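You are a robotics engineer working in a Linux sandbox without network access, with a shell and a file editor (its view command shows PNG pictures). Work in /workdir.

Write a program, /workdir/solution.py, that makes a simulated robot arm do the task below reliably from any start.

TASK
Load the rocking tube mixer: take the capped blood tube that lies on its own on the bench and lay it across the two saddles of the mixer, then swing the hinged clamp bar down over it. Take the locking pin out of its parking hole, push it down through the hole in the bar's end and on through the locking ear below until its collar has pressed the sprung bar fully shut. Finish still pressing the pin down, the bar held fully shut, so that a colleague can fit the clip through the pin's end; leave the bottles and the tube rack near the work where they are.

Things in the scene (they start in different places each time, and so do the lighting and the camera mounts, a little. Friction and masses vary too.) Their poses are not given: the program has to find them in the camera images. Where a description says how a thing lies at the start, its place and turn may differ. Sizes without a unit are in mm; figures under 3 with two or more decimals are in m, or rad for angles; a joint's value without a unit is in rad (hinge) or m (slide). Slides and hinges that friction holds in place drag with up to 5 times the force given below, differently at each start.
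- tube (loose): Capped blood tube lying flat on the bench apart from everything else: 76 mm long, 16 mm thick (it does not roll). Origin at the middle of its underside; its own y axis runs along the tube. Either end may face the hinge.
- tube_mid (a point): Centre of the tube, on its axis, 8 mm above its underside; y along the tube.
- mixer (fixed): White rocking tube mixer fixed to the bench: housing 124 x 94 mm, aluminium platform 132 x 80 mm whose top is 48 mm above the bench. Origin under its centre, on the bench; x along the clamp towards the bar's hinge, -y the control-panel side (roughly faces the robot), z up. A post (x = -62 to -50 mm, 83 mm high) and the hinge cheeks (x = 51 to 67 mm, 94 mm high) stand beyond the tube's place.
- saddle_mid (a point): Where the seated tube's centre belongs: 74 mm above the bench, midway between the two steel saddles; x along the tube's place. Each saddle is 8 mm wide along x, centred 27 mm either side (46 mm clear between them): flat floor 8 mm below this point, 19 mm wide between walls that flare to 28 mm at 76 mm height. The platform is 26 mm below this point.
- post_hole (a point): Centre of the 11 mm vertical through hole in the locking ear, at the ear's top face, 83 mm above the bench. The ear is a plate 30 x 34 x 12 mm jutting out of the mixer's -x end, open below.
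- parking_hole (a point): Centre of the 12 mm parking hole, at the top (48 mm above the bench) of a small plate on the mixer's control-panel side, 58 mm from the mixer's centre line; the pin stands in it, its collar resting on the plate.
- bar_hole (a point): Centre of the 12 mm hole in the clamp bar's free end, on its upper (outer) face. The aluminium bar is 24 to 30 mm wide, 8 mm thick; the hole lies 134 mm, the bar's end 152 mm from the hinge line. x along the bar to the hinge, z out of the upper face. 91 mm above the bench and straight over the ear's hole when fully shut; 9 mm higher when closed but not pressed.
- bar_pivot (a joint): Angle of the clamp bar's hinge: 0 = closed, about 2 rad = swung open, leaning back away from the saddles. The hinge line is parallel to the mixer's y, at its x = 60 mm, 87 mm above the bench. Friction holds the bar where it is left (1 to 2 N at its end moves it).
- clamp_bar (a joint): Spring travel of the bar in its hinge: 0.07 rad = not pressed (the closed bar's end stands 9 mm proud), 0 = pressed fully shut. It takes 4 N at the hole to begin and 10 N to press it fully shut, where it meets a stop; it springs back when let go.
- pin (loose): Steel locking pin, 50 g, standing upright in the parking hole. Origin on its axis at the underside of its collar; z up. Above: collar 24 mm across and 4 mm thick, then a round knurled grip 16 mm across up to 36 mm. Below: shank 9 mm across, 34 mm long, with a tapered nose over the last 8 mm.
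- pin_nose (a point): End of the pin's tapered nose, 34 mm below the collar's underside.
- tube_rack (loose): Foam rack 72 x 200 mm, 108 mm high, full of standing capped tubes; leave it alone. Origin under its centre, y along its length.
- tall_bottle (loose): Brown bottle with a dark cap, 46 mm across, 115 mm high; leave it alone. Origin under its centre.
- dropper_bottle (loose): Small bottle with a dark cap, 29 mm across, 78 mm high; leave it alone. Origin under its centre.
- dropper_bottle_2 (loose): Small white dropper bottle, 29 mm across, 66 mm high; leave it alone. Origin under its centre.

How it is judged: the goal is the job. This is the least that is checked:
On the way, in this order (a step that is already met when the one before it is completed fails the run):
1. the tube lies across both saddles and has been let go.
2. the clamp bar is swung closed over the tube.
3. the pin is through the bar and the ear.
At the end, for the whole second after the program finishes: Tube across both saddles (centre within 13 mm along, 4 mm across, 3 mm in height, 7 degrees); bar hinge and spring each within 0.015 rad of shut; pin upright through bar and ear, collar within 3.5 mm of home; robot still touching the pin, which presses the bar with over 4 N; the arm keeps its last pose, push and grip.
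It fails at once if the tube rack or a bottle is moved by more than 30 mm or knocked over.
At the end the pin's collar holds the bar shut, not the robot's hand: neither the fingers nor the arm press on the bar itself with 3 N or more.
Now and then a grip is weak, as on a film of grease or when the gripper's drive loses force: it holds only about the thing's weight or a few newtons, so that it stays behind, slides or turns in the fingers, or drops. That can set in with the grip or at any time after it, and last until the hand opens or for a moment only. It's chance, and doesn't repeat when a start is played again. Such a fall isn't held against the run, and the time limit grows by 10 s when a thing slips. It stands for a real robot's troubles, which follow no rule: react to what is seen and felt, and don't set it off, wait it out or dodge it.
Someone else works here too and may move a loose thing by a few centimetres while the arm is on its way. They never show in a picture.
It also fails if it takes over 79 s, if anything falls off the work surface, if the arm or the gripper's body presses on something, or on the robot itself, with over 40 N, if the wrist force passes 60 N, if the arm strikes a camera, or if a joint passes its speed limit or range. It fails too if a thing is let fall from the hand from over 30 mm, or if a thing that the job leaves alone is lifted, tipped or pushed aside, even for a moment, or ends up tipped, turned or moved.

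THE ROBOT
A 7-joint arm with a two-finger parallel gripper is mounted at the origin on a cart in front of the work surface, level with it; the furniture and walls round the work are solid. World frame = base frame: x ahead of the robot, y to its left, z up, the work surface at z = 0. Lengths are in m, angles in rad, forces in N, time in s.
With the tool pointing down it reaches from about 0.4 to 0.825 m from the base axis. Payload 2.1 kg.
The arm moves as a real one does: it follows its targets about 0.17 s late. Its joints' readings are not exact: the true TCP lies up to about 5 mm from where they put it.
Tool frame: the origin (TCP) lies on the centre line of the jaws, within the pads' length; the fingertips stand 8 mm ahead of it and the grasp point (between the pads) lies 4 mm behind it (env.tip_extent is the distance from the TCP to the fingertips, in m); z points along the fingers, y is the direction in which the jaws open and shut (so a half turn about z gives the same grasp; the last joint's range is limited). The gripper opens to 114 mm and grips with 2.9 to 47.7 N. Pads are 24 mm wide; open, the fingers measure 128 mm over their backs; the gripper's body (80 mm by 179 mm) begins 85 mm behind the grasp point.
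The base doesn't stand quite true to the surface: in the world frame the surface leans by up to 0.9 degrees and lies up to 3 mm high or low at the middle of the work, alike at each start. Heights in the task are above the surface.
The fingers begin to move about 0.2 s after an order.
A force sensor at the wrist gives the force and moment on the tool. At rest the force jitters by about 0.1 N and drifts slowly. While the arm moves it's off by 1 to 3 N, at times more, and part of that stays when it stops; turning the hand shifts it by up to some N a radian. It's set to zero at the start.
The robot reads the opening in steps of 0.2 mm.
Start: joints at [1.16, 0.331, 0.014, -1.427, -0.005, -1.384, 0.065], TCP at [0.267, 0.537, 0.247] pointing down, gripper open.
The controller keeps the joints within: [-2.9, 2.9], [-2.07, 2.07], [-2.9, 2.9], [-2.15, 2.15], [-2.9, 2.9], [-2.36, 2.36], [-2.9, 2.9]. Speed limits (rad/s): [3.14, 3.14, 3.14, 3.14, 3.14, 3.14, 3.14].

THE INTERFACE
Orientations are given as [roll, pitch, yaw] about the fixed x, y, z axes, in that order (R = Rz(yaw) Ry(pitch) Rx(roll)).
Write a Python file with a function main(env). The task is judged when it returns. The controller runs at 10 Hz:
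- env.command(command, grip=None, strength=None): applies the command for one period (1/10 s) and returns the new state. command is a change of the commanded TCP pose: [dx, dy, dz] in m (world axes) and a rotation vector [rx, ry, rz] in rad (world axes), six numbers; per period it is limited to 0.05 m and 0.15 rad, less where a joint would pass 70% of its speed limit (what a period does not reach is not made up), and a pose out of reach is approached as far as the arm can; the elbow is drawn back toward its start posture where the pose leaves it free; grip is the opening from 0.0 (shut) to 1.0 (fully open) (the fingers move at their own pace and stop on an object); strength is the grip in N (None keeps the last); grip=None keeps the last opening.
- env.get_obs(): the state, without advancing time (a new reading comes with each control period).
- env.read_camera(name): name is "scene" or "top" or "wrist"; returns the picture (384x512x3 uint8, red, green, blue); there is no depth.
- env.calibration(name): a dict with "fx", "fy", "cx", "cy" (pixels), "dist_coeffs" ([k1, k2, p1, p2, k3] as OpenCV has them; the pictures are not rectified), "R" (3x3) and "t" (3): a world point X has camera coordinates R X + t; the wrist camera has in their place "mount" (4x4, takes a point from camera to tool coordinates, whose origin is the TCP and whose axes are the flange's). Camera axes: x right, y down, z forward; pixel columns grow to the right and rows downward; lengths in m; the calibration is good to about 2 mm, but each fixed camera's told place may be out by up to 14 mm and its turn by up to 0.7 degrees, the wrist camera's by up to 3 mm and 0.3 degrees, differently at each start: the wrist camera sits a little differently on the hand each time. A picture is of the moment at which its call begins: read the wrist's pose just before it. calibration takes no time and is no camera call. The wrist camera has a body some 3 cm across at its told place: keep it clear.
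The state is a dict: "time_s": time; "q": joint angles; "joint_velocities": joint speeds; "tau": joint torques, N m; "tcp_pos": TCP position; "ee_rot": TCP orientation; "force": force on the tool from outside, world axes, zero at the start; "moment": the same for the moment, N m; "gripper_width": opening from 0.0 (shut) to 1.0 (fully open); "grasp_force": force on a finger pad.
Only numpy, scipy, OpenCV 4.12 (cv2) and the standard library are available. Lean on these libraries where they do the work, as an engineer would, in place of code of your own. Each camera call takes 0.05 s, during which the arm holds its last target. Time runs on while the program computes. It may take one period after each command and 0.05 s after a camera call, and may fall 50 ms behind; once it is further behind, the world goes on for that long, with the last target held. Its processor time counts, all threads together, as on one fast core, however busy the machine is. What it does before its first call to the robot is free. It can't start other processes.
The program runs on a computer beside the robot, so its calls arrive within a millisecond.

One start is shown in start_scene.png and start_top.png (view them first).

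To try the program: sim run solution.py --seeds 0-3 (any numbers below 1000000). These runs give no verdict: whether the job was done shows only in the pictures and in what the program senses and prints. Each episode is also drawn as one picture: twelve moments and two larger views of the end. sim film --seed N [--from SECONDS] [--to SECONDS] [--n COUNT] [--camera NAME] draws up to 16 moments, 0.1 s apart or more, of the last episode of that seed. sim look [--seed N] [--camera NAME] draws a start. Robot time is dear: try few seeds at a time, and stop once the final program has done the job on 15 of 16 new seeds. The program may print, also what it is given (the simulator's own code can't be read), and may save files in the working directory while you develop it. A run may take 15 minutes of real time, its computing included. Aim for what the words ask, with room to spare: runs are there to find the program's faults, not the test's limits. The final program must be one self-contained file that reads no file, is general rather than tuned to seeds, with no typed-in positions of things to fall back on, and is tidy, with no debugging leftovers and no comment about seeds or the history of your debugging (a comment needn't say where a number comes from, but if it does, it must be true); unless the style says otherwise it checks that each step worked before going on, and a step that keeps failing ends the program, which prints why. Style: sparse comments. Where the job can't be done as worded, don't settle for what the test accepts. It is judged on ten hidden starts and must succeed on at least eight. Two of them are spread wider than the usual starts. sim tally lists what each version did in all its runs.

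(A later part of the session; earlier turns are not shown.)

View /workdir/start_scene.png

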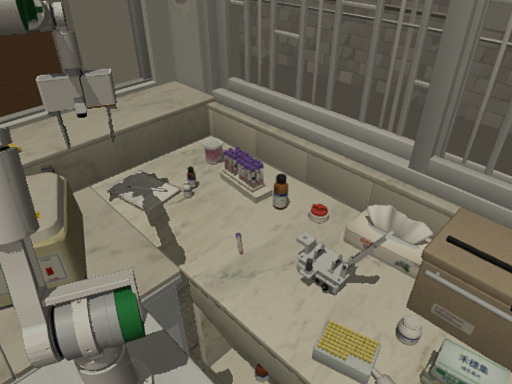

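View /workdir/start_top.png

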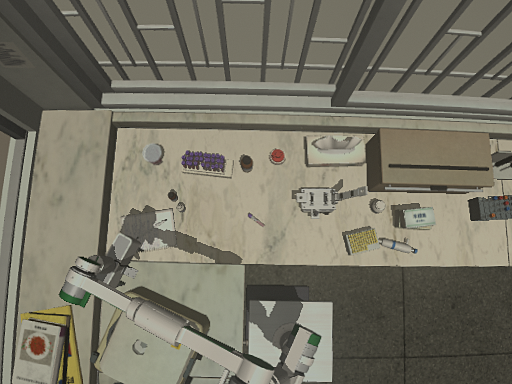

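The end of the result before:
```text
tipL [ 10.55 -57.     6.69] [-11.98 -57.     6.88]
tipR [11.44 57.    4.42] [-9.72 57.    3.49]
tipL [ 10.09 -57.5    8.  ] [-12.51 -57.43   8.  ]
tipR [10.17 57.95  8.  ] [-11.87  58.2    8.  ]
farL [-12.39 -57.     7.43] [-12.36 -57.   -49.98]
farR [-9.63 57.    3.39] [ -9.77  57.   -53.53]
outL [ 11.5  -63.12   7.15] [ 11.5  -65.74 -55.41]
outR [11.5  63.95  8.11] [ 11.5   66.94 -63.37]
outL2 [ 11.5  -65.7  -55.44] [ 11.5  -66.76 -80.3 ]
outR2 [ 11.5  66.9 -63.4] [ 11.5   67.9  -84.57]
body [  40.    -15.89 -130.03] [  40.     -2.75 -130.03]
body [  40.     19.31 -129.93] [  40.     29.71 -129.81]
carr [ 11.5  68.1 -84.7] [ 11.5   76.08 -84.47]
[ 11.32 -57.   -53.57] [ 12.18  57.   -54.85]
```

```bash
cd /workdir; cat > tp.py <<'E'
import pickle,cv2,numpy as np
D=pickle.load(open('d/a0.pkl','rb'));c=D['cal']['top']
P=[(358,170),(910-648,155),(1620-1296,210),(318,500-342),(1000-648,520-342),(1665-1296,520-342),(365,880-684),(1003-648,862-684),(1615-1296,882-684),(350,1230-1026),(1008-648,1202-1026),(1618-1296,1230-1026)]
ims=[]
for i,p in zip([1,2,3,4,7,8,9,10,11,12,13,14],P):
    u,v=int(100+p[0]/1.8),int(100+p[1]/1.8);ims.append(cv2.resize(cv2.imread(f'pics/look_{i}.png')[v-30:v+30,u-30:u+46],None,fx=6,fy=6,interpolation=cv2.INTER_CUBIC))
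cv2.imwrite('m.png',np.vstack([np.hstack(ims[i:i+4]) for i in range(0,12,4)]))
E
python3 tp.py; for s in $(seq 12 35); do sim look --seed $s --camera top; done | tail -1
```

View /workdir/m.png

```text
picture: /workdir/pics/look_38.png
```

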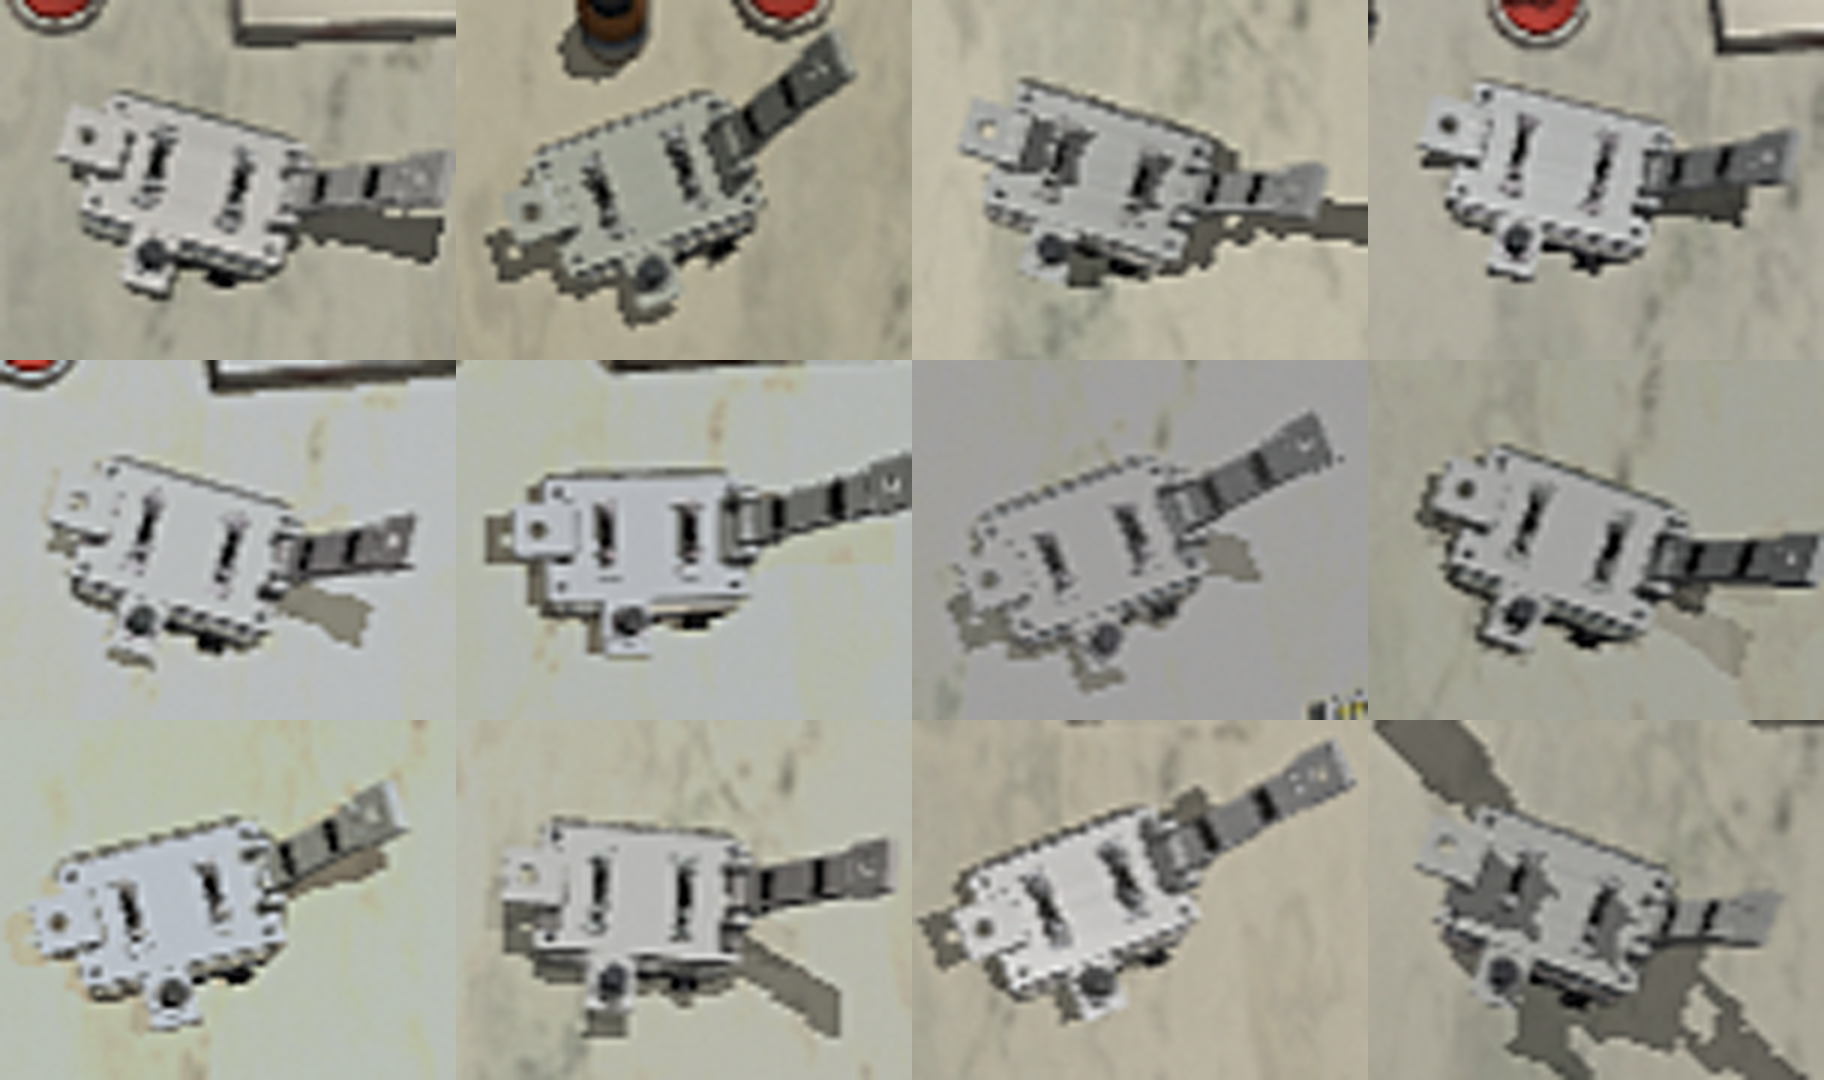

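```bash
cd /workdir; python3 -c "
import pickle,cv2,numpy as np
np.set_printoptions(precision=2,suppress=True,linewidth=200)
D=pickle.load(open('d/a0.pkl','rb'))
for o in D['log'][:75]: print(round(o['time_s'],2),o['tcp_pos']*1e3,o['force'],round(o['gripper_width']*114,1))
def mg(im):
    l=np.log(cv2.GaussianBlur(im.astype('f'),(0,0),.7)+4);return np.clip((l[...,0]+l[...,2]-2*l[...,1])*400+80,0,255)
cv2.imwrite('m.png',np.vstack([np.hstack([mg(D['top']),mg(D['views'][1][1]),mg(D['views'][2][1])]),np.hstack([mg(cv2.imread('pics/look_9.png')),mg(cv2.imread('pics/look_11.png')),mg(D['views'][7][1])])]))
print(D['views'][2][1][170:275:6,[216,222,226]].reshape(-1,9))"
```

View /workdir/m.png

```text
0.2 [267.31 538.6  246.42] [ 0.03 -0.03 -0.19] 114.1
0.3 [267.28 538.43 247.27] [-0.28  0.04 -0.15] 114.1
0.4 [269.04 535.7  249.01] [-0.98  0.57  0.36] 114.1
0.5 [275.59 526.48 249.3 ] [-0.14  0.34  0.14] 114.1
0.6 [284.91 513.72 249.92] [-0.55  0.13 -0.14] 114.1
0.7 [296.12 498.91 251.33] [-0.7   0.21 -0.03] 114.1
0.8 [309.02 481.71 253.09] [-0.51  0.4  -0.4 ] 114.1
0.9 [323.57 462.2  255.09] [-0.52 -0.2  -0.26] 114.1
1.0 [339.53 441.04 257.26] [ 0.02  0.3  -0.56] 114.1
1.1 [356.56 418.48 259.55] [-0.05  0.11 -0.26] 114.1
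1.2 [374.13 394.73 261.89] [ 0.51  0.76 -0.36] 114.1
1.3 [392.22 370.27 264.28] [-0.96 -0.05 -0.24] 114.1
1.4 [410.62 345.25 266.59] [ 0.04  1.19 -0.24] 114.1
1.5 [427.42 319.78 267.49] [ 0.29  0.67 -0.15] 114.1
1.6 [443.29 296.09 269.87] [0.05 0.68 0.06] 114.1
1.7 [459.12 274.04 273.01] [-0.05 -0.04 -0.09] 114.1
1.8 [473.65 253.82 275.17] [-0.43  0.24 -0.23] 114.1
1.9 [486.64 235.72 276.97] [ 0.33 -0.22 -0.03] 114.1
2.0 [497.75 220.2  278.48] [ 0.08 -0.26  0.07] 114.1
2.1 [506.69 207.72 279.7 ] [-0.08 -0.14  0.29] 114.1
2.2 [513.38 198.62 280.53] [-0.41 -0.26  0.05] 114.1
2.3 [517.38 193.68 280.74] [-0.1   0.08  0.12] 114.1
2.4 [518.66 193.31 280.49] [-0.18  0.13 -0.26] 114.1
2.5 [519.06 193.73 280.28] [-0.27  0.01 -0.09] 114.1
2.6 [519.34 194.09 280.12] [-0.2  -0.01 -0.07] 114.1
2.7 [519.66 194.32 279.96] [-0.12  0.14 -0.2 ] 114.1
2.8 [519.98 194.43 279.79] [-0.02 -0.01 -0.19] 114.1
2.9 [520.33 194.52 279.64] [-0.02 -0.12 -0.07] 114.1
3.05 [520.59 194.47 280.01] [ 0.05 -0.08  0.34] 114.1
3.15 [520.53 194.3  276.3 ] [ 0.13 -0.02  0.3 ] 114.1
3.25 [520.24 194.08 265.79] [-0.12 -0.23  1.15] 114.1
3.35 [520.5  193.93 246.41] [-0.39 -0.79  0.69] 114.1
3.45 [520.66 193.97 220.67] [-0.4  -0.02  0.86] 114.1
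3.55 [520.65 194.07 192.44] [ 0.23 -0.6  -0.69] 114.1
3.65 [520.44 194.06 165.45] [-0.52 -0.04 -0.74] 114.1
3.75 [520.03 193.92 143.48] [-0.09  0.04 -0.86] 114.1
3.85 [519.75 193.8  129.94] [ 0.19 -0.1  -0.4 ] 114.1
3.95 [519.79 193.86 124.1 ] [-0.15  0.19 -0.31] 114.1
4.05 [519.85 194.09 122.1 ] [-0.11  0.07 -0.04] 114.1
4.15 [519.8  194.1  121.25] [-0.18  0.11  0.05] 114.1
4.25 [519.74 194.01 120.79] [-0.03  0.07  0.13] 114.1
4.35 [519.65 193.96 120.47] [-0.07 -0.04 -0.01] 114.1
4.45 [519.58 193.92 120.16] [-0.04  0.15 -0.09] 114.1
4.6 [519.56 193.89 119.72] [0.04 0.15 0.13] 114.1
4.7 [519.81 193.97 117.92] [-0.3  -0.2   0.61] 114.1
4.8 [519.95 194.   111.53] [-0.38 -0.26  0.08] 105.5
4.9 [519.95 194.02 100.73] [ 0.08 -0.43  0.51] 92.8
5.0 [519.88 193.94  87.29] [ 0.13 -0.49  0.13] 79.3
5.1 [519.72 193.83  73.54] [-1.19 -0.04 -0.81] 65.6
5.2 [519.47 193.72  61.84] [-0.52 -0.83 -0.8 ] 52.2
5.3 [519.3  193.65  54.5 ] [-0.31 -0.32 -0.54] 46.4
5.4 [519.38 193.7   51.52] [-0.88  0.08 -0.39] 45.7
5.5 [519.61 193.82  50.74] [-0.86 -0.33 -0.05] 45.7
5.6 [519.74 193.86  50.43] [-0.81 -0.32  0.03] 45.7
5.7 [519.61 193.92  50.21] [-0.82 -0.17  0.05] 45.7
5.8 [519.49 193.66  50.07] [-0.67 -0.2  -0.  ] 45.7
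5.9 [519.32 193.53  49.96] [-0.67 -0.27  0.11] 45.7
6.05 [519.04 193.54  49.87] [-0.73 -0.24  0.09] 45.7
6.15 [517.01 192.76  50.44] [-0.82 -0.14 -0.79] 45.7
6.25 [516.7  192.6   59.64] [-1.27 -0.43 -0.65] 54.0
6.35 [518.06 193.18  77.19] [-0.97 -0.35 -0.07] 66.8
6.45 [518.47 193.37 100.39] [-0.69  0.15 -0.69] 80.5
6.55 [518.91 193.6  127.93] [-1.56 -0.94 -0.61] 93.9
6.65 [519.31 193.78 157.94] [ 0.26 -0.35 -0.35] 107.4
6.75 [519.58 193.94 188.27] [-0.29 -0.37  0.12] 113.2
6.85 [519.73 194.02 216.88] [ 0.59 -0.21  0.99] 113.9
6.95 [519.76 194.02 241.71] [-0.42 -0.02  0.73] 113.9
7.05 [519.73 193.99 260.61] [-0.1  -0.39  0.9 ] 114.1
7.15 [519.51 194.01 271.84] [0.11 0.32 0.83] 114.1
7.25 [519.17 193.92 276.62] [-0.13  0.11 -0.3 ] 114.1
7.35 [519.02 193.85 278.32] [0.13 0.01 0.03] 114.1
7.45 [519.04 194.04 279.09] [-0.   -0.01 -0.15] 114.1
7.55 [519.16 194.09 279.54] [ 0.06  0.02 -0.13] 114.1
7.65 [519.29 194.02 279.8 ] [-0.01 -0.07 -0.18] 114.1
7.75 [519.43 193.95 280.02] [-0.05  0.08 -0.27] 114.1
[[ 67  53  97  58  46  85  46  36  69]
 [ 67  54  95  60  46  86  49  37  71]
 [ 66  52  95  61  47  88  52  39  74]
 [ 86  87  85  93  94  92  74  77  74]
 [ 92  94  93  92  93  91  81  81  80]
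 [ 92  93  92  94  96  95  83  84  83]
 [ 91  91  89  60  59  57  62  61  60]
 [ 88  89  88  60  59  58  16  14  17]
 [ 85  87  85  98 101 100  20  19  20]
 [ 70  62  63  83  74  75  31  33  31]
 [ 67  57  58  83  74  73  63  62  60]
 [ 67  64  65  80  71  72  60  61  59]
 [ 60  62  58  80  71  71  79  70  70]
 [ 56  55  51  78  70  70  82  71  72]
 [ 58  57  54  77  68  68  81  71  71]
 [ 58  56  53  74  64  66  82  73  73]
 [ 59  59  55  72  62  62  78  71  71]
 [ 59  58  54  56  56  51  84  86  85]]
[ WARN:0@0.046] global loadsave.cpp:1063 imwrite_ Unsupported depth image for selected encoder is fallbacked to CV_8U.
```

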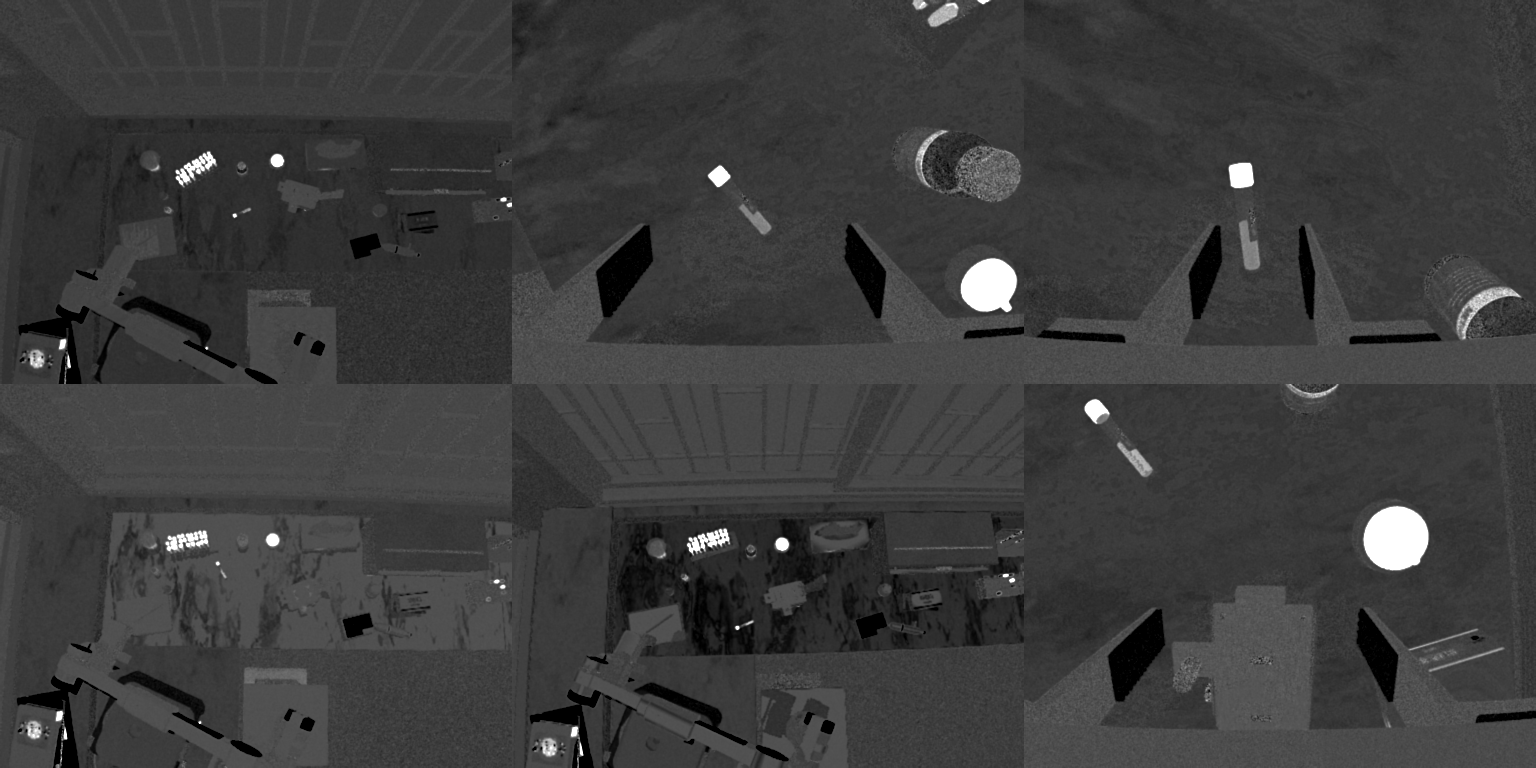

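```bash
cd /workdir; mkdir -p src; cat > src/a_vision.py <<'E'
"""Load the rocking tube mixer: seat the tube, close the clamp bar, press it shut with the pin.

Lengths are in mm, angles in rad and forces in N; metres appear only in calls to the robot.
"""
import cv2
import numpy as np
from scipy import ndimage
from scipy.optimize import least_squares
from scipy.spatial.transform import Rotation

UP = np.array([0.0, 0.0, 1.0])

# Places on the mixer, in its own frame.
SADDLE_MID = np.array([0.0, 0.0, 74.0])
EAR_HOLE = np.array([-74.0, 0.0, 83.0])
PIN_HOME = np.array([-74.0, 0.0, 91.0])
PARKING = np.array([-15.0, -58.0, 48.0])
HINGE = np.array([60.0, 0.0, 87.0])
KNOB = (30, -51, 24)
SADDLE_PADS = [(-27, 0, 66.8), (27, 0, 66.8)]
SCREWS = [(x, y, 49.6) for x in (-57.1, 57.1) for y in (-32.1, 32.1)]
BAR_PROUD = 0.07

# From the tube's centre to the middle of its cap, and to the middle of its contents' last 12 mm.
TO_CAP, TO_FOOT = 30.5, 31.0

TIP = 8.0
FULL_OPEN = 114.0


class Failure(Exception):
    """The job cannot be finished."""


class Retry(Exception):
    """This attempt at a step did not work."""


# ---------------------------------------------------------------- geometry

def unit(v):
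    return v / np.linalg.norm(v, axis=-1, keepdims=True)


def wrap(angle):
    return (angle + np.pi) % (2 * np.pi) - np.pi


def heading(v):
    return np.arctan2(v[1], v[0])


def frame(position, angles=(0, 0, 0)):
    matrix = np.eye(4)
    matrix[:3, :3] = Rotation.from_euler("xyz", angles).as_matrix()
    matrix[:3, 3] = position
    return matrix


def apply(matrix, points):
    return np.asarray(points, float) @ matrix[:3, :3].T + matrix[:3, 3]


def into(matrix, points):
    return (np.asarray(points, float) - matrix[:3, 3]) @ matrix[:3, :3]


def bar_frame(mixer, angle):
    """On the hinge line, x from the bar's free end to the hinge, z out of its outer face."""
    return mixer @ frame(HINGE, (0, angle, 0))


def within_reach(points):
    radius = np.hypot(points[..., 0], points[..., 1])
    return (radius > 370) & (radius < 880) & (points[..., 0] > np.abs(points[..., 1]))


def box_points(low, high, step=6):
    axes = [np.linspace(a, b, int(np.ceil((b - a) / step)) + 1) for a, b in zip(low, high)]
    return np.stack(np.meshgrid(*axes), -1).reshape(-1, 3)


# An outline is an array of point pairs, each a short piece of an edge. Seen from the camera it
# runs anticlockwise round the thing.

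def line(a, b, count):
    a, b = np.array(a, float), np.array(b, float)
    points = a + np.outer(np.linspace(0.15, 0.85, count), b - a)
    return np.stack([points, points + unit(b - a)], 1)


def polyline(corners, z, count):
    return np.vstack([line((*a, z), (*b, z), count) for a, b in zip(corners, corners[1:])])


def rectangle(centre, dx, dy, count):
    x, y, z = centre
    signs = [(-1, -1), (1, -1), (1, 1), (-1, 1), (-1, -1)]
    return polyline([(x + a * dx, y + b * dy) for a, b in signs], z, count)


def arc(centre, radius, count, span=2 * np.pi, u=(1, 0, 0), v=(0, 1, 0)):
    angles = (np.arange(count)[:, None] + 0.5) * span / count
    points = centre + radius * (np.cos(angles) * u + np.sin(angles) * v)
    return np.stack([points, points - np.sin(angles) * u + np.cos(angles) * v], 1)


# ---------------------------------------------------------------- pictures

class View:
    """A rectified picture and the pose of the camera that took it."""

    def __init__(self, picture, calibration, pose):
        c = calibration
        self.matrix = np.array([[c["fx"], 0, c["cx"]], [0, c["fy"], c["cy"]], [0, 0, 1]])
        self.rgb = cv2.undistort(picture, self.matrix, np.asarray(c["dist_coeffs"])).astype(np.float32)
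        self.grey = cv2.GaussianBlur(cv2.cvtColor(self.rgb, cv2.COLOR_RGB2GRAY), (0, 0), 0.6)
        self.pose = pose

    @property
    def eye(self):
        return self.pose[:3, 3]

    def project(self, points):
        p = into(self.pose, points) @ self.matrix.T
        return p[..., :2] / p[..., 2:]

    def rays(self, pixels):
        p = np.insert(np.asarray(pixels, float), 2, 1, axis=-1)
        return unit(p @ np.linalg.inv(self.matrix).T @ self.pose[:3, :3].T)

    def at_height(self, pixels, z):
        rays = self.rays(pixels)
        return self.eye + rays * (z - self.eye[2]) / rays[..., 2:]

    def scale(self, z):
        """Pixels per mm at a height."""
        return self.matrix[0, 0] / (self.eye[2] - z)

    def tints(self):
        """Log ratios of red and of blue to green, which shadows hardly change."""
        red, green, blue = cv2.split(cv2.log(cv2.GaussianBlur(self.rgb, (0, 0), 0.7) + 6))
        return red - green, blue - green

    def darkness(self, size, z):
        """How much darker than their surroundings things smaller than size are, from 0 to 1."""
        width = int(size * self.scale(z)) | 1
        around = cv2.morphologyEx(self.grey, cv2.MORPH_CLOSE, np.ones((width, width), np.uint8))
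        return 1 - (self.grey + 6) / (around + 6)


def sample(image, pixels):
    grid = pixels.reshape(-1, pixels.shape[-2], 2).astype(np.float32)
    return cv2.remap(image, grid, None, cv2.INTER_CUBIC).reshape(pixels.shape[:-1])


def blobs(mask):
    """The pixel coordinates of each connected patch of a mask."""
    _, labels = cv2.connectedComponents(mask.astype(np.uint8))
    return [np.c_[u, v].astype(float) for v, u in ndimage.value_indices(labels, ignore_value=0).values()]


def triangulate(views, pixels):
    cameras = [view.matrix @ np.linalg.inv(view.pose)[:3] for view in views]
    points = cv2.triangulatePoints(*cameras, *[p.T for p in pixels])
    return (points[:3] / points[3]).T


def edge_steps(view, outline, offsets):
    """Places along an outline's outward normals, the normals, and the brightness step at each place."""
    pixels = view.project(outline)
    along = unit(pixels[:, 1] - pixels[:, 0])
    normals = np.c_[-along[:, 1], along[:, 0]]
    places = pixels[:, :1] + normals[:, None] * offsets[:, None]
    outer, inner = (sample(view.grey, places + side * normals[:, None]) for side in (0.7, -0.7))
    return places, normals, (outer - inner) / (outer + inner + 40)


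def fit_outline(view, model, spread, dark, reaches=(5, 3, 2, 1.5)):
    """Fit the outline model(x) to the picture's edges, x being expected within spread of zero.

    dark marks the pieces that are darker inside. Returns x and which pieces found their edge.
    """
    x = np.zeros(len(spread))
    for reach in reaches:
        offsets = np.linspace(-reach, reach, 41)
        places, normals, steps = edge_steps(view, model(x), offsets)
        steps = np.where(np.reshape(dark, (-1, 1)), steps, np.abs(steps))
        best = steps.argmax(1)
        found = (steps.max(1) > 0.03) & (best > 0) & (best < len(offsets) - 1)
        edges = places[np.arange(len(best)), best]

        def misses(x):
            return np.sum((view.project(model(x)[:, 0]) - edges) * normals, 1)

        def residuals(x):
            miss = misses(x)[found] / (0.25 * reach)
            return np.r_[np.sign(miss) * np.sqrt(np.log1p(miss ** 2)), x / spread]

        x = least_squares(residuals, x, x_scale=spread, method="lm", ftol=1e-3).x
    return x, found & (np.abs(misses(x)) < 0.8)


# ---------------------------------------------------------------- finding things

def fit_fingers(view, width):
    """How far the fingers are seen from their true place, in a view posed in the tool frame."""
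    y = width / 2
    right = np.vstack([line((11, y, 5.4), (-11, y, 5.4), 12),
                       line((-11, y, 5.4), (-11, y, -52), 16),
                       line((11.5, y + 9.2, -60), (11.5, y + 6.45, 7.6), 20)])
    left = right * (1, -1, 1)
    left[:, 1] = 2 * left[:, 0] - left[:, 1]
    outline = np.vstack([left, right])
    x, found = fit_outline(view, lambda x: apply(frame(x[:3], x[3:]), outline),
                           [4, 4, 4, 0.004, 0.004, 0.004], True, (10, 6, 3, 2))
    return frame(x[:3], x[3:]) if found.mean() > 0.6 else None


def search_mixer(view, bench=0.0):
    """Likely poses of the mixer, best first, from the pattern of its dark parts."""
    scale = view.scale(bench + 67)
    dark = cv2.GaussianBlur(view.darkness(30, bench + 67), (0, 0), max(2.2 * scale, 0.7))
    peaks = np.argwhere((dark == cv2.dilate(dark, np.ones((3, 3)))) & (dark > 0.25))[:, ::-1]
    anchors = view.at_height(peaks, bench + 67)
    anchors = anchors[within_reach(anchors)]
    anchors = (anchors[:, None] + box_points((-2.5, -2.5, 0), (2.5, 2.5, 0), 2.5)).reshape(-1, 3)
    if not len(anchors):
        return []
    marks = SADDLE_PADS + (SCREWS if scale > 0.5 else [PARKING + 25 * UP, KNOB])
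    plain = [(0, 0, 48), (0, 15, 48), (0, -15, 48), (0, 30, 48), (-42, 29, 48), (42, 29, 48),
             (12, -27, 48), (-62, 10, 83), (-62, -10, 83)]
    trials = []
    for yaw in np.radians(np.arange(-170, -9, 2)):
        turn = frame((0, 0, 0), (0, 0, yaw))
        origins = anchors - apply(turn, SADDLE_PADS[0])
        seen = sample(dark, view.project(origins[:, None] + apply(turn, marks + plain)))
        on, off = seen[:, :len(marks)], seen[:, len(marks):]
        score = on.mean(1) + 0.5 * (on.min(1) + on[:, :2].min(1)) - 2 * off.mean(1)
        trials.append((score.max(), frame(origins[score.argmax()], (0, 0, yaw))))
    poses = []
    for _, pose in sorted(trials, key=lambda trial: -trial[0]):
        if all(np.linalg.norm(pose[:3, 3] - other[:3, 3]) > 40 for other in poses):
            poses.append(pose)
    return poses[:3]


def fit_mixer(view, guess, loaded=False):
    """The mixer's pose, refined from a guess; None if it is not there."""
    marks = [arc(screw, 3, 12) for screw in SCREWS]
    rims = [polyline([(-66 * s, -22 * s), (-66 * s, -40 * s), (0, -40 * s), (66 * s, -40 * s),
                      (66 * s, -22 * s)], 48, 5) for s in (1, -1)]
    if not loaded:
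        marks += [rectangle(pad, 3.7, 9, 4) for pad in SADDLE_PADS]
        rims += [polyline([(-62, 17), (-89.2, 17), (-89.2, -17), (-62, -17)], 83, 7), arc(EAR_HOLE, 5.5, 10)]
    outline = np.vstack(marks + rims)
    dark = np.arange(len(outline)) < sum(map(len, marks))
    spread = [2, 2, 1, 0.001, 0.001, 0.005] if loaded else [8, 8, 8, 0.01, 0.01, 0.08]
    x, found = fit_outline(view, lambda x: apply(guess @ frame(x[:3], x[3:]), outline), spread, dark)
    return guess @ frame(x[:3], x[3:]) if found[dark].mean() > 0.55 else None


def measure_bar(view, mixer):
    """The angle at which the bar's outline best matches the picture."""
    sides = np.vstack([polyline([(-20, 12), (-112, 12)], 0, 14), polyline([(-112, -12), (-20, -12)], 0, 14),
                       polyline([(-118, 15), (-152, 15), (-152, -15), (-118, -15)], 0, 8),
                       arc((-134, 0, 0), 6, 16)])
    angles = np.arange(0, 2.5, 0.01)
    scores = []
    for angle in angles:
        bar = bar_frame(mixer, angle)
        face = 4 * np.sign(into(bar, view.eye)[2])
        _, _, steps = edge_steps(view, apply(bar, sides + face * UP), np.array([-0.5, 0, 0.5]))
        scores.append(np.sqrt(np.abs(steps).max(1)).mean())
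    return angles[np.argmax(scores)]


def purple_patches(view):
    red, blue = view.tints()
    return (blue > 0.27) & (red > 0.06) & (blue > red) & (view.rgb[..., 2] > 30)


def spot_tube(view, z, near=None):
    """Pixels of the lone tube's cap and foot, if it lies at about height z; else None."""
    red, blue = view.tints()
    pink = np.where((red < 0.45) & (blue < 0.25) & (view.grey > 28), 2 * red + blue, np.float32(-0.1))
    purple = purple_patches(view)
    all_purple = view.at_height(np.argwhere(purple)[:, ::-1], z)
    turns = np.array([frame((0, 0, 0), (0, 0, a))[:3, :3].T for a in np.radians(np.arange(0, 360, 4))])
    middle = box_points((40, -2, 0), (60, 2, 0), 4) @ turns
    flanks = [box_points((35, y, 0), (65, y, 0), 4) @ turns for y in (-13, 13)]
    trials = []
    for patch in blobs(purple):
        cap = view.at_height(patch.mean(0), z)
        alone = np.sum(np.linalg.norm(all_purple - cap, axis=1) < 35) < 1.5 * len(patch)
        expected = near is None or np.linalg.norm((cap - near)[:2]) < 140
        if alone and expected and within_reach(cap) and 80 < len(patch) / view.scale(z) ** 2 < 900:
            inside, *outside = (np.median(sample(pink, view.project(cap + p)), 1) for p in [middle, *flanks])
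            contrast = inside - np.maximum(*outside)
            best = contrast.argmax()
            trials.append((contrast[best], inside[best], patch.mean(0), cap, turns[best]))
    if not trials:
        return None
    contrast, level, cap_pixel, cap, turn = max(trials, key=lambda trial: trial[0])
    if contrast < 0.07:
        return None
    strip = box_points((25, -14, 0), (105, 14, 0), 0.5).reshape(57, -1, 3)
    pixels = view.project(cap + strip @ turn)
    filled = ndimage.binary_opening(sample(pink, pixels) > level - contrast / 2, iterations=2)
    if not filled.any():
        return None
    u, v = max(blobs(filled), key=len).astype(int).T
    foot = u > u.max() - 24
    return np.array([cap_pixel, pixels[v[foot], u[foot]].mean(0)])


def tube_from_ends(cap, foot):
    """The tube's centre and the direction to its cap."""
    return (cap * TO_FOOT + foot * TO_CAP) / (TO_CAP + TO_FOOT), unit(cap - foot)


def pin_outline(base, axis, eye):
    """The silhouette of the pin's dark grip: far end, two sides, collar end."""
    u = unit(np.cross(axis, eye - base - 20 * axis))
    v = np.cross(axis, u) * np.copysign(1, axis @ (eye - base))
    low, high = base + 4 * axis, base + 36 * axis
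    return np.vstack([arc(high, 7.8, 14, np.pi, u, v), line(low + 7.9 * u, high + 7.9 * u, 7),
                      line(high - 7.9 * u, low - 7.9 * u, 7), arc(low, 7.9, 10, np.pi, -u, -v)])


def fit_standing_pin(view, guess, axis):
    """The origin of a pin that stands near a guess; None if none does."""
    x, found = fit_outline(view, lambda x: pin_outline(guess + (*x, 0), axis, view.eye), [3, 3], True)
    return guess + (*x, 0) if found.mean() > 0.55 else None


def find_tall_things(view):
    """Points that cover the tube rack and the dark bottles, from the top camera."""
    points = []
    caps = cv2.morphologyEx(purple_patches(view).astype(np.uint8), cv2.MORPH_CLOSE, np.ones((5, 5)))
    for patch in blobs(caps):
        if len(patch) / view.scale(105) ** 2 > 2500:
            top = view.at_height(patch, 105)
            along = np.linalg.svd(top - top.mean(0), full_matrices=False)[2][0]
            rack = frame((*top.mean(0)[:2], 0), (0, 0, heading(along)))
            points.append(apply(rack, box_points((-120, -38, 8), (120, 38, 108), 15)))
    blue = view.rgb[..., 2]
    around = cv2.medianBlur(blue.astype(np.uint8), 41)
    for patch in blobs(ndimage.binary_opening(blue < 0.3 * around, np.ones((4, 4)))):
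        (u, v), radius = cv2.minEnclosingCircle(patch.astype(np.float32))
        area = len(patch) / view.scale(60) ** 2
        height, half = (115, 25) if area > 1200 else (78, 16)
        x, y, _ = centre = view.at_height((u, v), 0.6 * height)
        if radius / view.scale(60) < 50 and within_reach(centre):
            points += [arc((x, y, z), half, 14)[:, 0] for z in np.arange(height, 0, -12)]
    return np.vstack(points) if points else np.empty((0, 3))
E
cat > tv.py <<'E'
import pickle,time,os
exec(open('src/a_vision.py').read())
np.set_printoptions(precision=2,suppress=True,linewidth=200);cv2.setNumThreads(1)
D=pickle.load(open('d/a0.pkl','rb'));c=D['cal']['top']
P=np.eye(4);P[:3,:3]=c['R'];P[:3,3]=c['t']*1e3;P=np.linalg.inv(P)
out=[]
for i in [1,2,3,4]+list(range(7,39)):
    im=cv2.imread(f'pics/look_{i}.png');t0=time.time();v=View(im[...,::-1].copy(),c,P);M=search_mixer(v);t=spot_tube(v,8);ob=find_tall_things(v)
    print(i,M[0][:2,3],round(np.degrees(heading(M[0][:,0]))),None if t is None else (tube_from_ends(*v.at_height(t,8))[0],np.linalg.norm(np.diff(v.at_height(t,8),axis=0)).round()),round(time.time()-t0,2))
    im=v.rgb[...,::-1].astype('uint8').copy()
    for p in v.project(ob[ob[:,2]>70]): cv2.circle(im,tuple(p.astype(int)),0,(255,255,0))
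    cv2.polylines(im,[v.project(apply(M[0],[(-66,-40,48),(66,-40,48),(66,40,48),(-66,40,48)])).round().astype('i')],1,(0,0,255))
    if t is not None: cv2.polylines(im,[t.round().astype('i')],0,(0,255,0))
    out.append(im[110:280,120:420])
cv2.imwrite('m.png',np.vstack([np.hstack(out[i:i+6]) for i in range(0,36,6)]))
c=D['cal']['wrist'];m=c['mount'].copy();m[:3,3]*=1e3
def show(M): return None if M is None else np.r_[M[:3,3],Rotation.from_matrix(M[:3,:3]).as_euler('xyz',degrees=True)]
m2=None
for i,(o,im) in enumerate(D['views']):
    t0=time.time();F=fit_fingers(View(im,c,m),o['gripper_width']*114)
    if m2 is None:m2=np.linalg.inv(F)@m
    v=View(im,c,frame(o['tcp_pos']*1e3,o['ee_rot'])@m2);M=search_mixer(v);M=fit_mixer(v,M[0]) if M else None;t=spot_tube(v,8)
    print(i,'F',show(F),'M',show(M),end=' ')
    if M is not None:
        p=fit_standing_pin(v,apply(M,PARKING),M[:3,2]);print(measure_bar(v,M),None if p is None else into(M,p),end=' ')
    if t is not None: print('T',*tube_from_ends(*v.at_height(t,8)),np.linalg.norm(np.diff(v.at_height(t,8),axis=0)).round(1),end=' ')
    print(round(time.time()-t0,2))
E
OMP_NUM_THREADS=1 python3 tv.py
```

View /workdir/m.png

```text
1 [583.31 -26.22] -104 (array([518.28, 197.49,   8.  ]), np.float64(62.0)) 0.14
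2 [610.02 179.7 ] -70 (array([382.03, 365.49,   8.  ]), np.float64(62.0)) 0.1
3 [501.3  45.7] -106 (array([491.05, 362.98,   8.  ]), np.float64(60.0)) 0.1
4 [620.99  57.61] -104 (array([525.79, 233.57,   8.  ]), np.float64(59.0)) 0.1
7 [561.9  -9.1] -106 (array([525.27, 346.42,   8.  ]), np.float64(62.0)) 0.1
8 [570.55 -50.36] -90 (array([508.84, 309.21,   8.  ]), np.float64(59.0)) 0.1
9 [521.49 -29.63] -70 (array([623.78, 278.85,   8.  ]), np.float64(61.0)) 0.09
10 [566.39 -26.15] -110 (array([584.97, 329.72,   8.  ]), np.float64(62.0)) 0.11
11 [519.12  70.3 ] -76 (array([408.25, 233.08,   8.  ]), np.float64(60.0)) 0.11
12 [514.57  -2.65] -96 (array([412.36, 322.08,   8.  ]), np.float64(60.0)) 0.1
13 [571.77 -19.28] -68 (array([446.16, 188.09,   8.  ]), np.float64(61.0)) 0.1
14 [508.36  56.09] -110 (array([400.23, 378.  ,   8.  ]), np.float64(61.0)) 0.1
15 [526.44  36.65] -106 (array([584.01, 316.85,   8.  ]), np.float64(60.0)) 0.1
16 [ 589.07 -104.29] -80 (array([460.98, 315.14,   8.  ]), np.float64(62.0)) 0.09
17 [566.08  80.66] -70 (array([513.07, 343.86,   8.  ]), np.float64(62.0)) 0.1
18 [512.56 -80.04] -108 (array([532.82, 393.01,   8.  ]), np.float64(61.0)) 0.09
19 [492.35 113.28] -96 (array([599.81, 295.81,   8.  ]), np.float64(61.0)) 0.1
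20 [612.31 120.3 ] -98 (array([469.55, 261.82,   8.  ]), np.float64(62.0)) 0.1
21 [550.8  170.63] -82 (array([412.26, 330.34,   8.  ]), np.float64(60.0)) 0.1
22 [583.1  -86.59] -104 (array([426.47, 314.58,   8.  ]), np.float64(60.0)) 0.1
23 [515.75 -13.82] -66 (array([579.82, 385.38,   8.  ]), np.float64(61.0)) 0.08
24 [524.02 -77.43] -86 (array([414.38, 333.72,   8.  ]), np.float64(60.0)) 0.11
25 [505.06  44.42] -106 (array([453.03, 233.16,   8.  ]), np.float64(59.0)) 0.1
26 [607.29  43.43] -72 None 0.1
27 [546.02  36.62] -94 (array([548.92, 248.07,   8.  ]), np.float64(62.0)) 0.1
28 [ 596.37 -101.46] -92 (array([567.92, 390.58,   8.  ]), np.float64(60.0)) 0.09
29 [511.8   70.73] -108 (array([593.53, 180.  ,   8.  ]), np.float64(59.0)) 0.11
30 [577.01 -36.51] -98 (array([534.67, 397.91,   8.  ]), np.float64(60.0)) 0.11
31 [523.81  -0.76] -106 (array([551.5 , 451.35,   8.  ]), np.float64(62.0)) 0.11
32 [534.58 122.05] -100 (array([478.73, 380.73,   8.  ]), np.float64(61.0)) 0.1
33 [551.6  -65.96] -92 (array([580.53, 216.18,   8.  ]), np.float64(60.0)) 0.11
34 [615.8  -86.99] -92 (array([383.3 , 306.19,   8.  ]), np.float64(61.0)) 0.11
35 [485.63  21.66] -110 (array([545.13, 308.88,   8.  ]), np.float64(61.0)) 0.1
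36 [ 496.92 -116.09] -82 (array([383.47, 226.66,   8.  ]), np.float64(60.0)) 0.11
37 [532.13  29.57] -72 (array([501.07, 346.14,   8.  ]), np.float64(60.0)) 0.1
38 [542.73 -76.24] -70 (array([461.18, 399.04,   8.  ]), np.float64(62.0)) 0.1
0 F [-1.08  0.95 -0.45  0.36  0.08 -0.1 ] M [ 573.82  -32.44   -1.83    0.15    0.21 -105.63] 0.93 [-13.6  -58.33  48.01] T [506.66 192.38   8.  ] [-0.41  0.91  0.  ] 61.0 0.13
1 F [-0.96  0.91 -0.53  0.2  -0.08 -0.12] M None T [507.27 192.43   8.  ] [-0.4   0.91  0.  ] 61.6 0.07
2 F [-0.94  0.69  1.22  0.3  -0.19 -0.11] M None T [507.93 191.88   8.  ] [-0.4   0.92  0.  ] 63.0 0.06
3 F [-1.06  0.97 -0.49  0.33  0.06 -0.07] M [ 573.89  -32.77   -2.05    0.32    0.11 -105.72] 0.9400000000000001 [-13.61 -58.26  48.  ] T [506.76 192.14   8.  ] [-0.41  0.91  0.  ] 61.3 0.13
4 F [-1.09  1.   -0.37  0.21 -0.04  0.02] M [ 573.07  -30.26   -2.17    0.4    -0.66 -105.59] 1.33 [-15.18 -58.15  48.  ] 0.13
5 F [-1.01  0.98 -0.75  0.18 -0.1  -0.05] M [ 573.56  -29.75   -0.96    0.6    -0.52 -105.67] 1.04 [-14.84 -58.24  48.  ] 0.1
6 F [-0.91  0.91 -0.55  0.2  -0.1  -0.18] M [ 573.81  -29.22   -0.02    0.54   -0.22 -105.66] 0.93 [-15.03 -58.04  48.  ] 0.1
7 F [-1.02  0.88 -0.41  0.22 -0.13 -0.1 ] M [ 574.07  -29.4     0.29    0.57    0.23 -105.64] 0.79 [-15.02 -58.2   48.  ] T [506.11 195.23   8.  ] [-0.41  0.91  0.  ] 64.0 0.1
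8 F [-0.86  0.7   1.2   0.25 -0.02 -0.11] M [ 573.9   -29.68    0.48    0.61   -0.02 -105.66] 0.92 None T [506.11 195.14   8.  ] [-0.41  0.91  0.  ] 63.5 0.11
9 F [-0.46  0.82  0.99  0.31 -0.1  -0.24] M [ 573.99  -29.42    0.48    0.46    0.2  -105.64] 0.92 [-15.17 -58.11  48.  ] T [506.07 195.26   8.  ] [-0.41  0.91  0.  ] 63.1 0.1
10 F None M None T [506.02 195.27   8.  ] [-0.4   0.91  0.  ] 63.1 0.08
11 F [-0.95  0.9  -0.6   0.2  -0.09 -0.14] M [ 573.85  -29.66   -0.83    0.41   -0.04 -105.7 ] 0.9400000000000001 [-15.14 -58.42  48.  ] 0.1
12 F [-1.03  0.86 -0.6   0.07 -0.21 -0.09] M None 0.07
13 F None M None 0.07
14 F None M None 0.08
15 F [-1.08  0.9  -0.5   0.2  -0.14 -0.08] M [ 574.12  -28.38    0.73    0.53    0.23 -105.58] 0.0 [-15.21 -58.21  48.  ] 0.12
16 F [-0.86  0.91 -0.57  0.16 -0.   -0.21] M [ 573.48  -29.84   -0.84    0.32   -0.18 -105.64] 0.98 [-15.31 -58.45  48.  ] 0.1
17 F [-0.96  1.   -0.35  0.08 -0.03 -0.02] M None 0.07
18 F [-1.01  1.15 -1.12  0.15 -0.15  0.07] M [ 573.6   -30.25   -0.95    0.66   -0.06 -105.63] 1.01 [-15.24 -57.9   48.  ] T [505.93 194.65   8.  ] [-0.41  0.91  0.  ] 62.6 0.11
19 F [-1.08  0.97 -0.66  0.15 -0.2  -0.01] M [ 573.35  -27.81   -0.99    0.2     0.03 -105.64] 1.59 [-14.64 -57.96  48.  ] T [505.62 197.4    8.  ] [-0.4   0.91  0.  ] 66.1 0.11
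20 F [-1.06  1.07 -0.05  0.1  -0.11  0.06] M [ 574.17  -28.43   -0.5     0.23    0.13 -105.63] 1.43 [-14.76 -57.87  48.  ] 0.11
```

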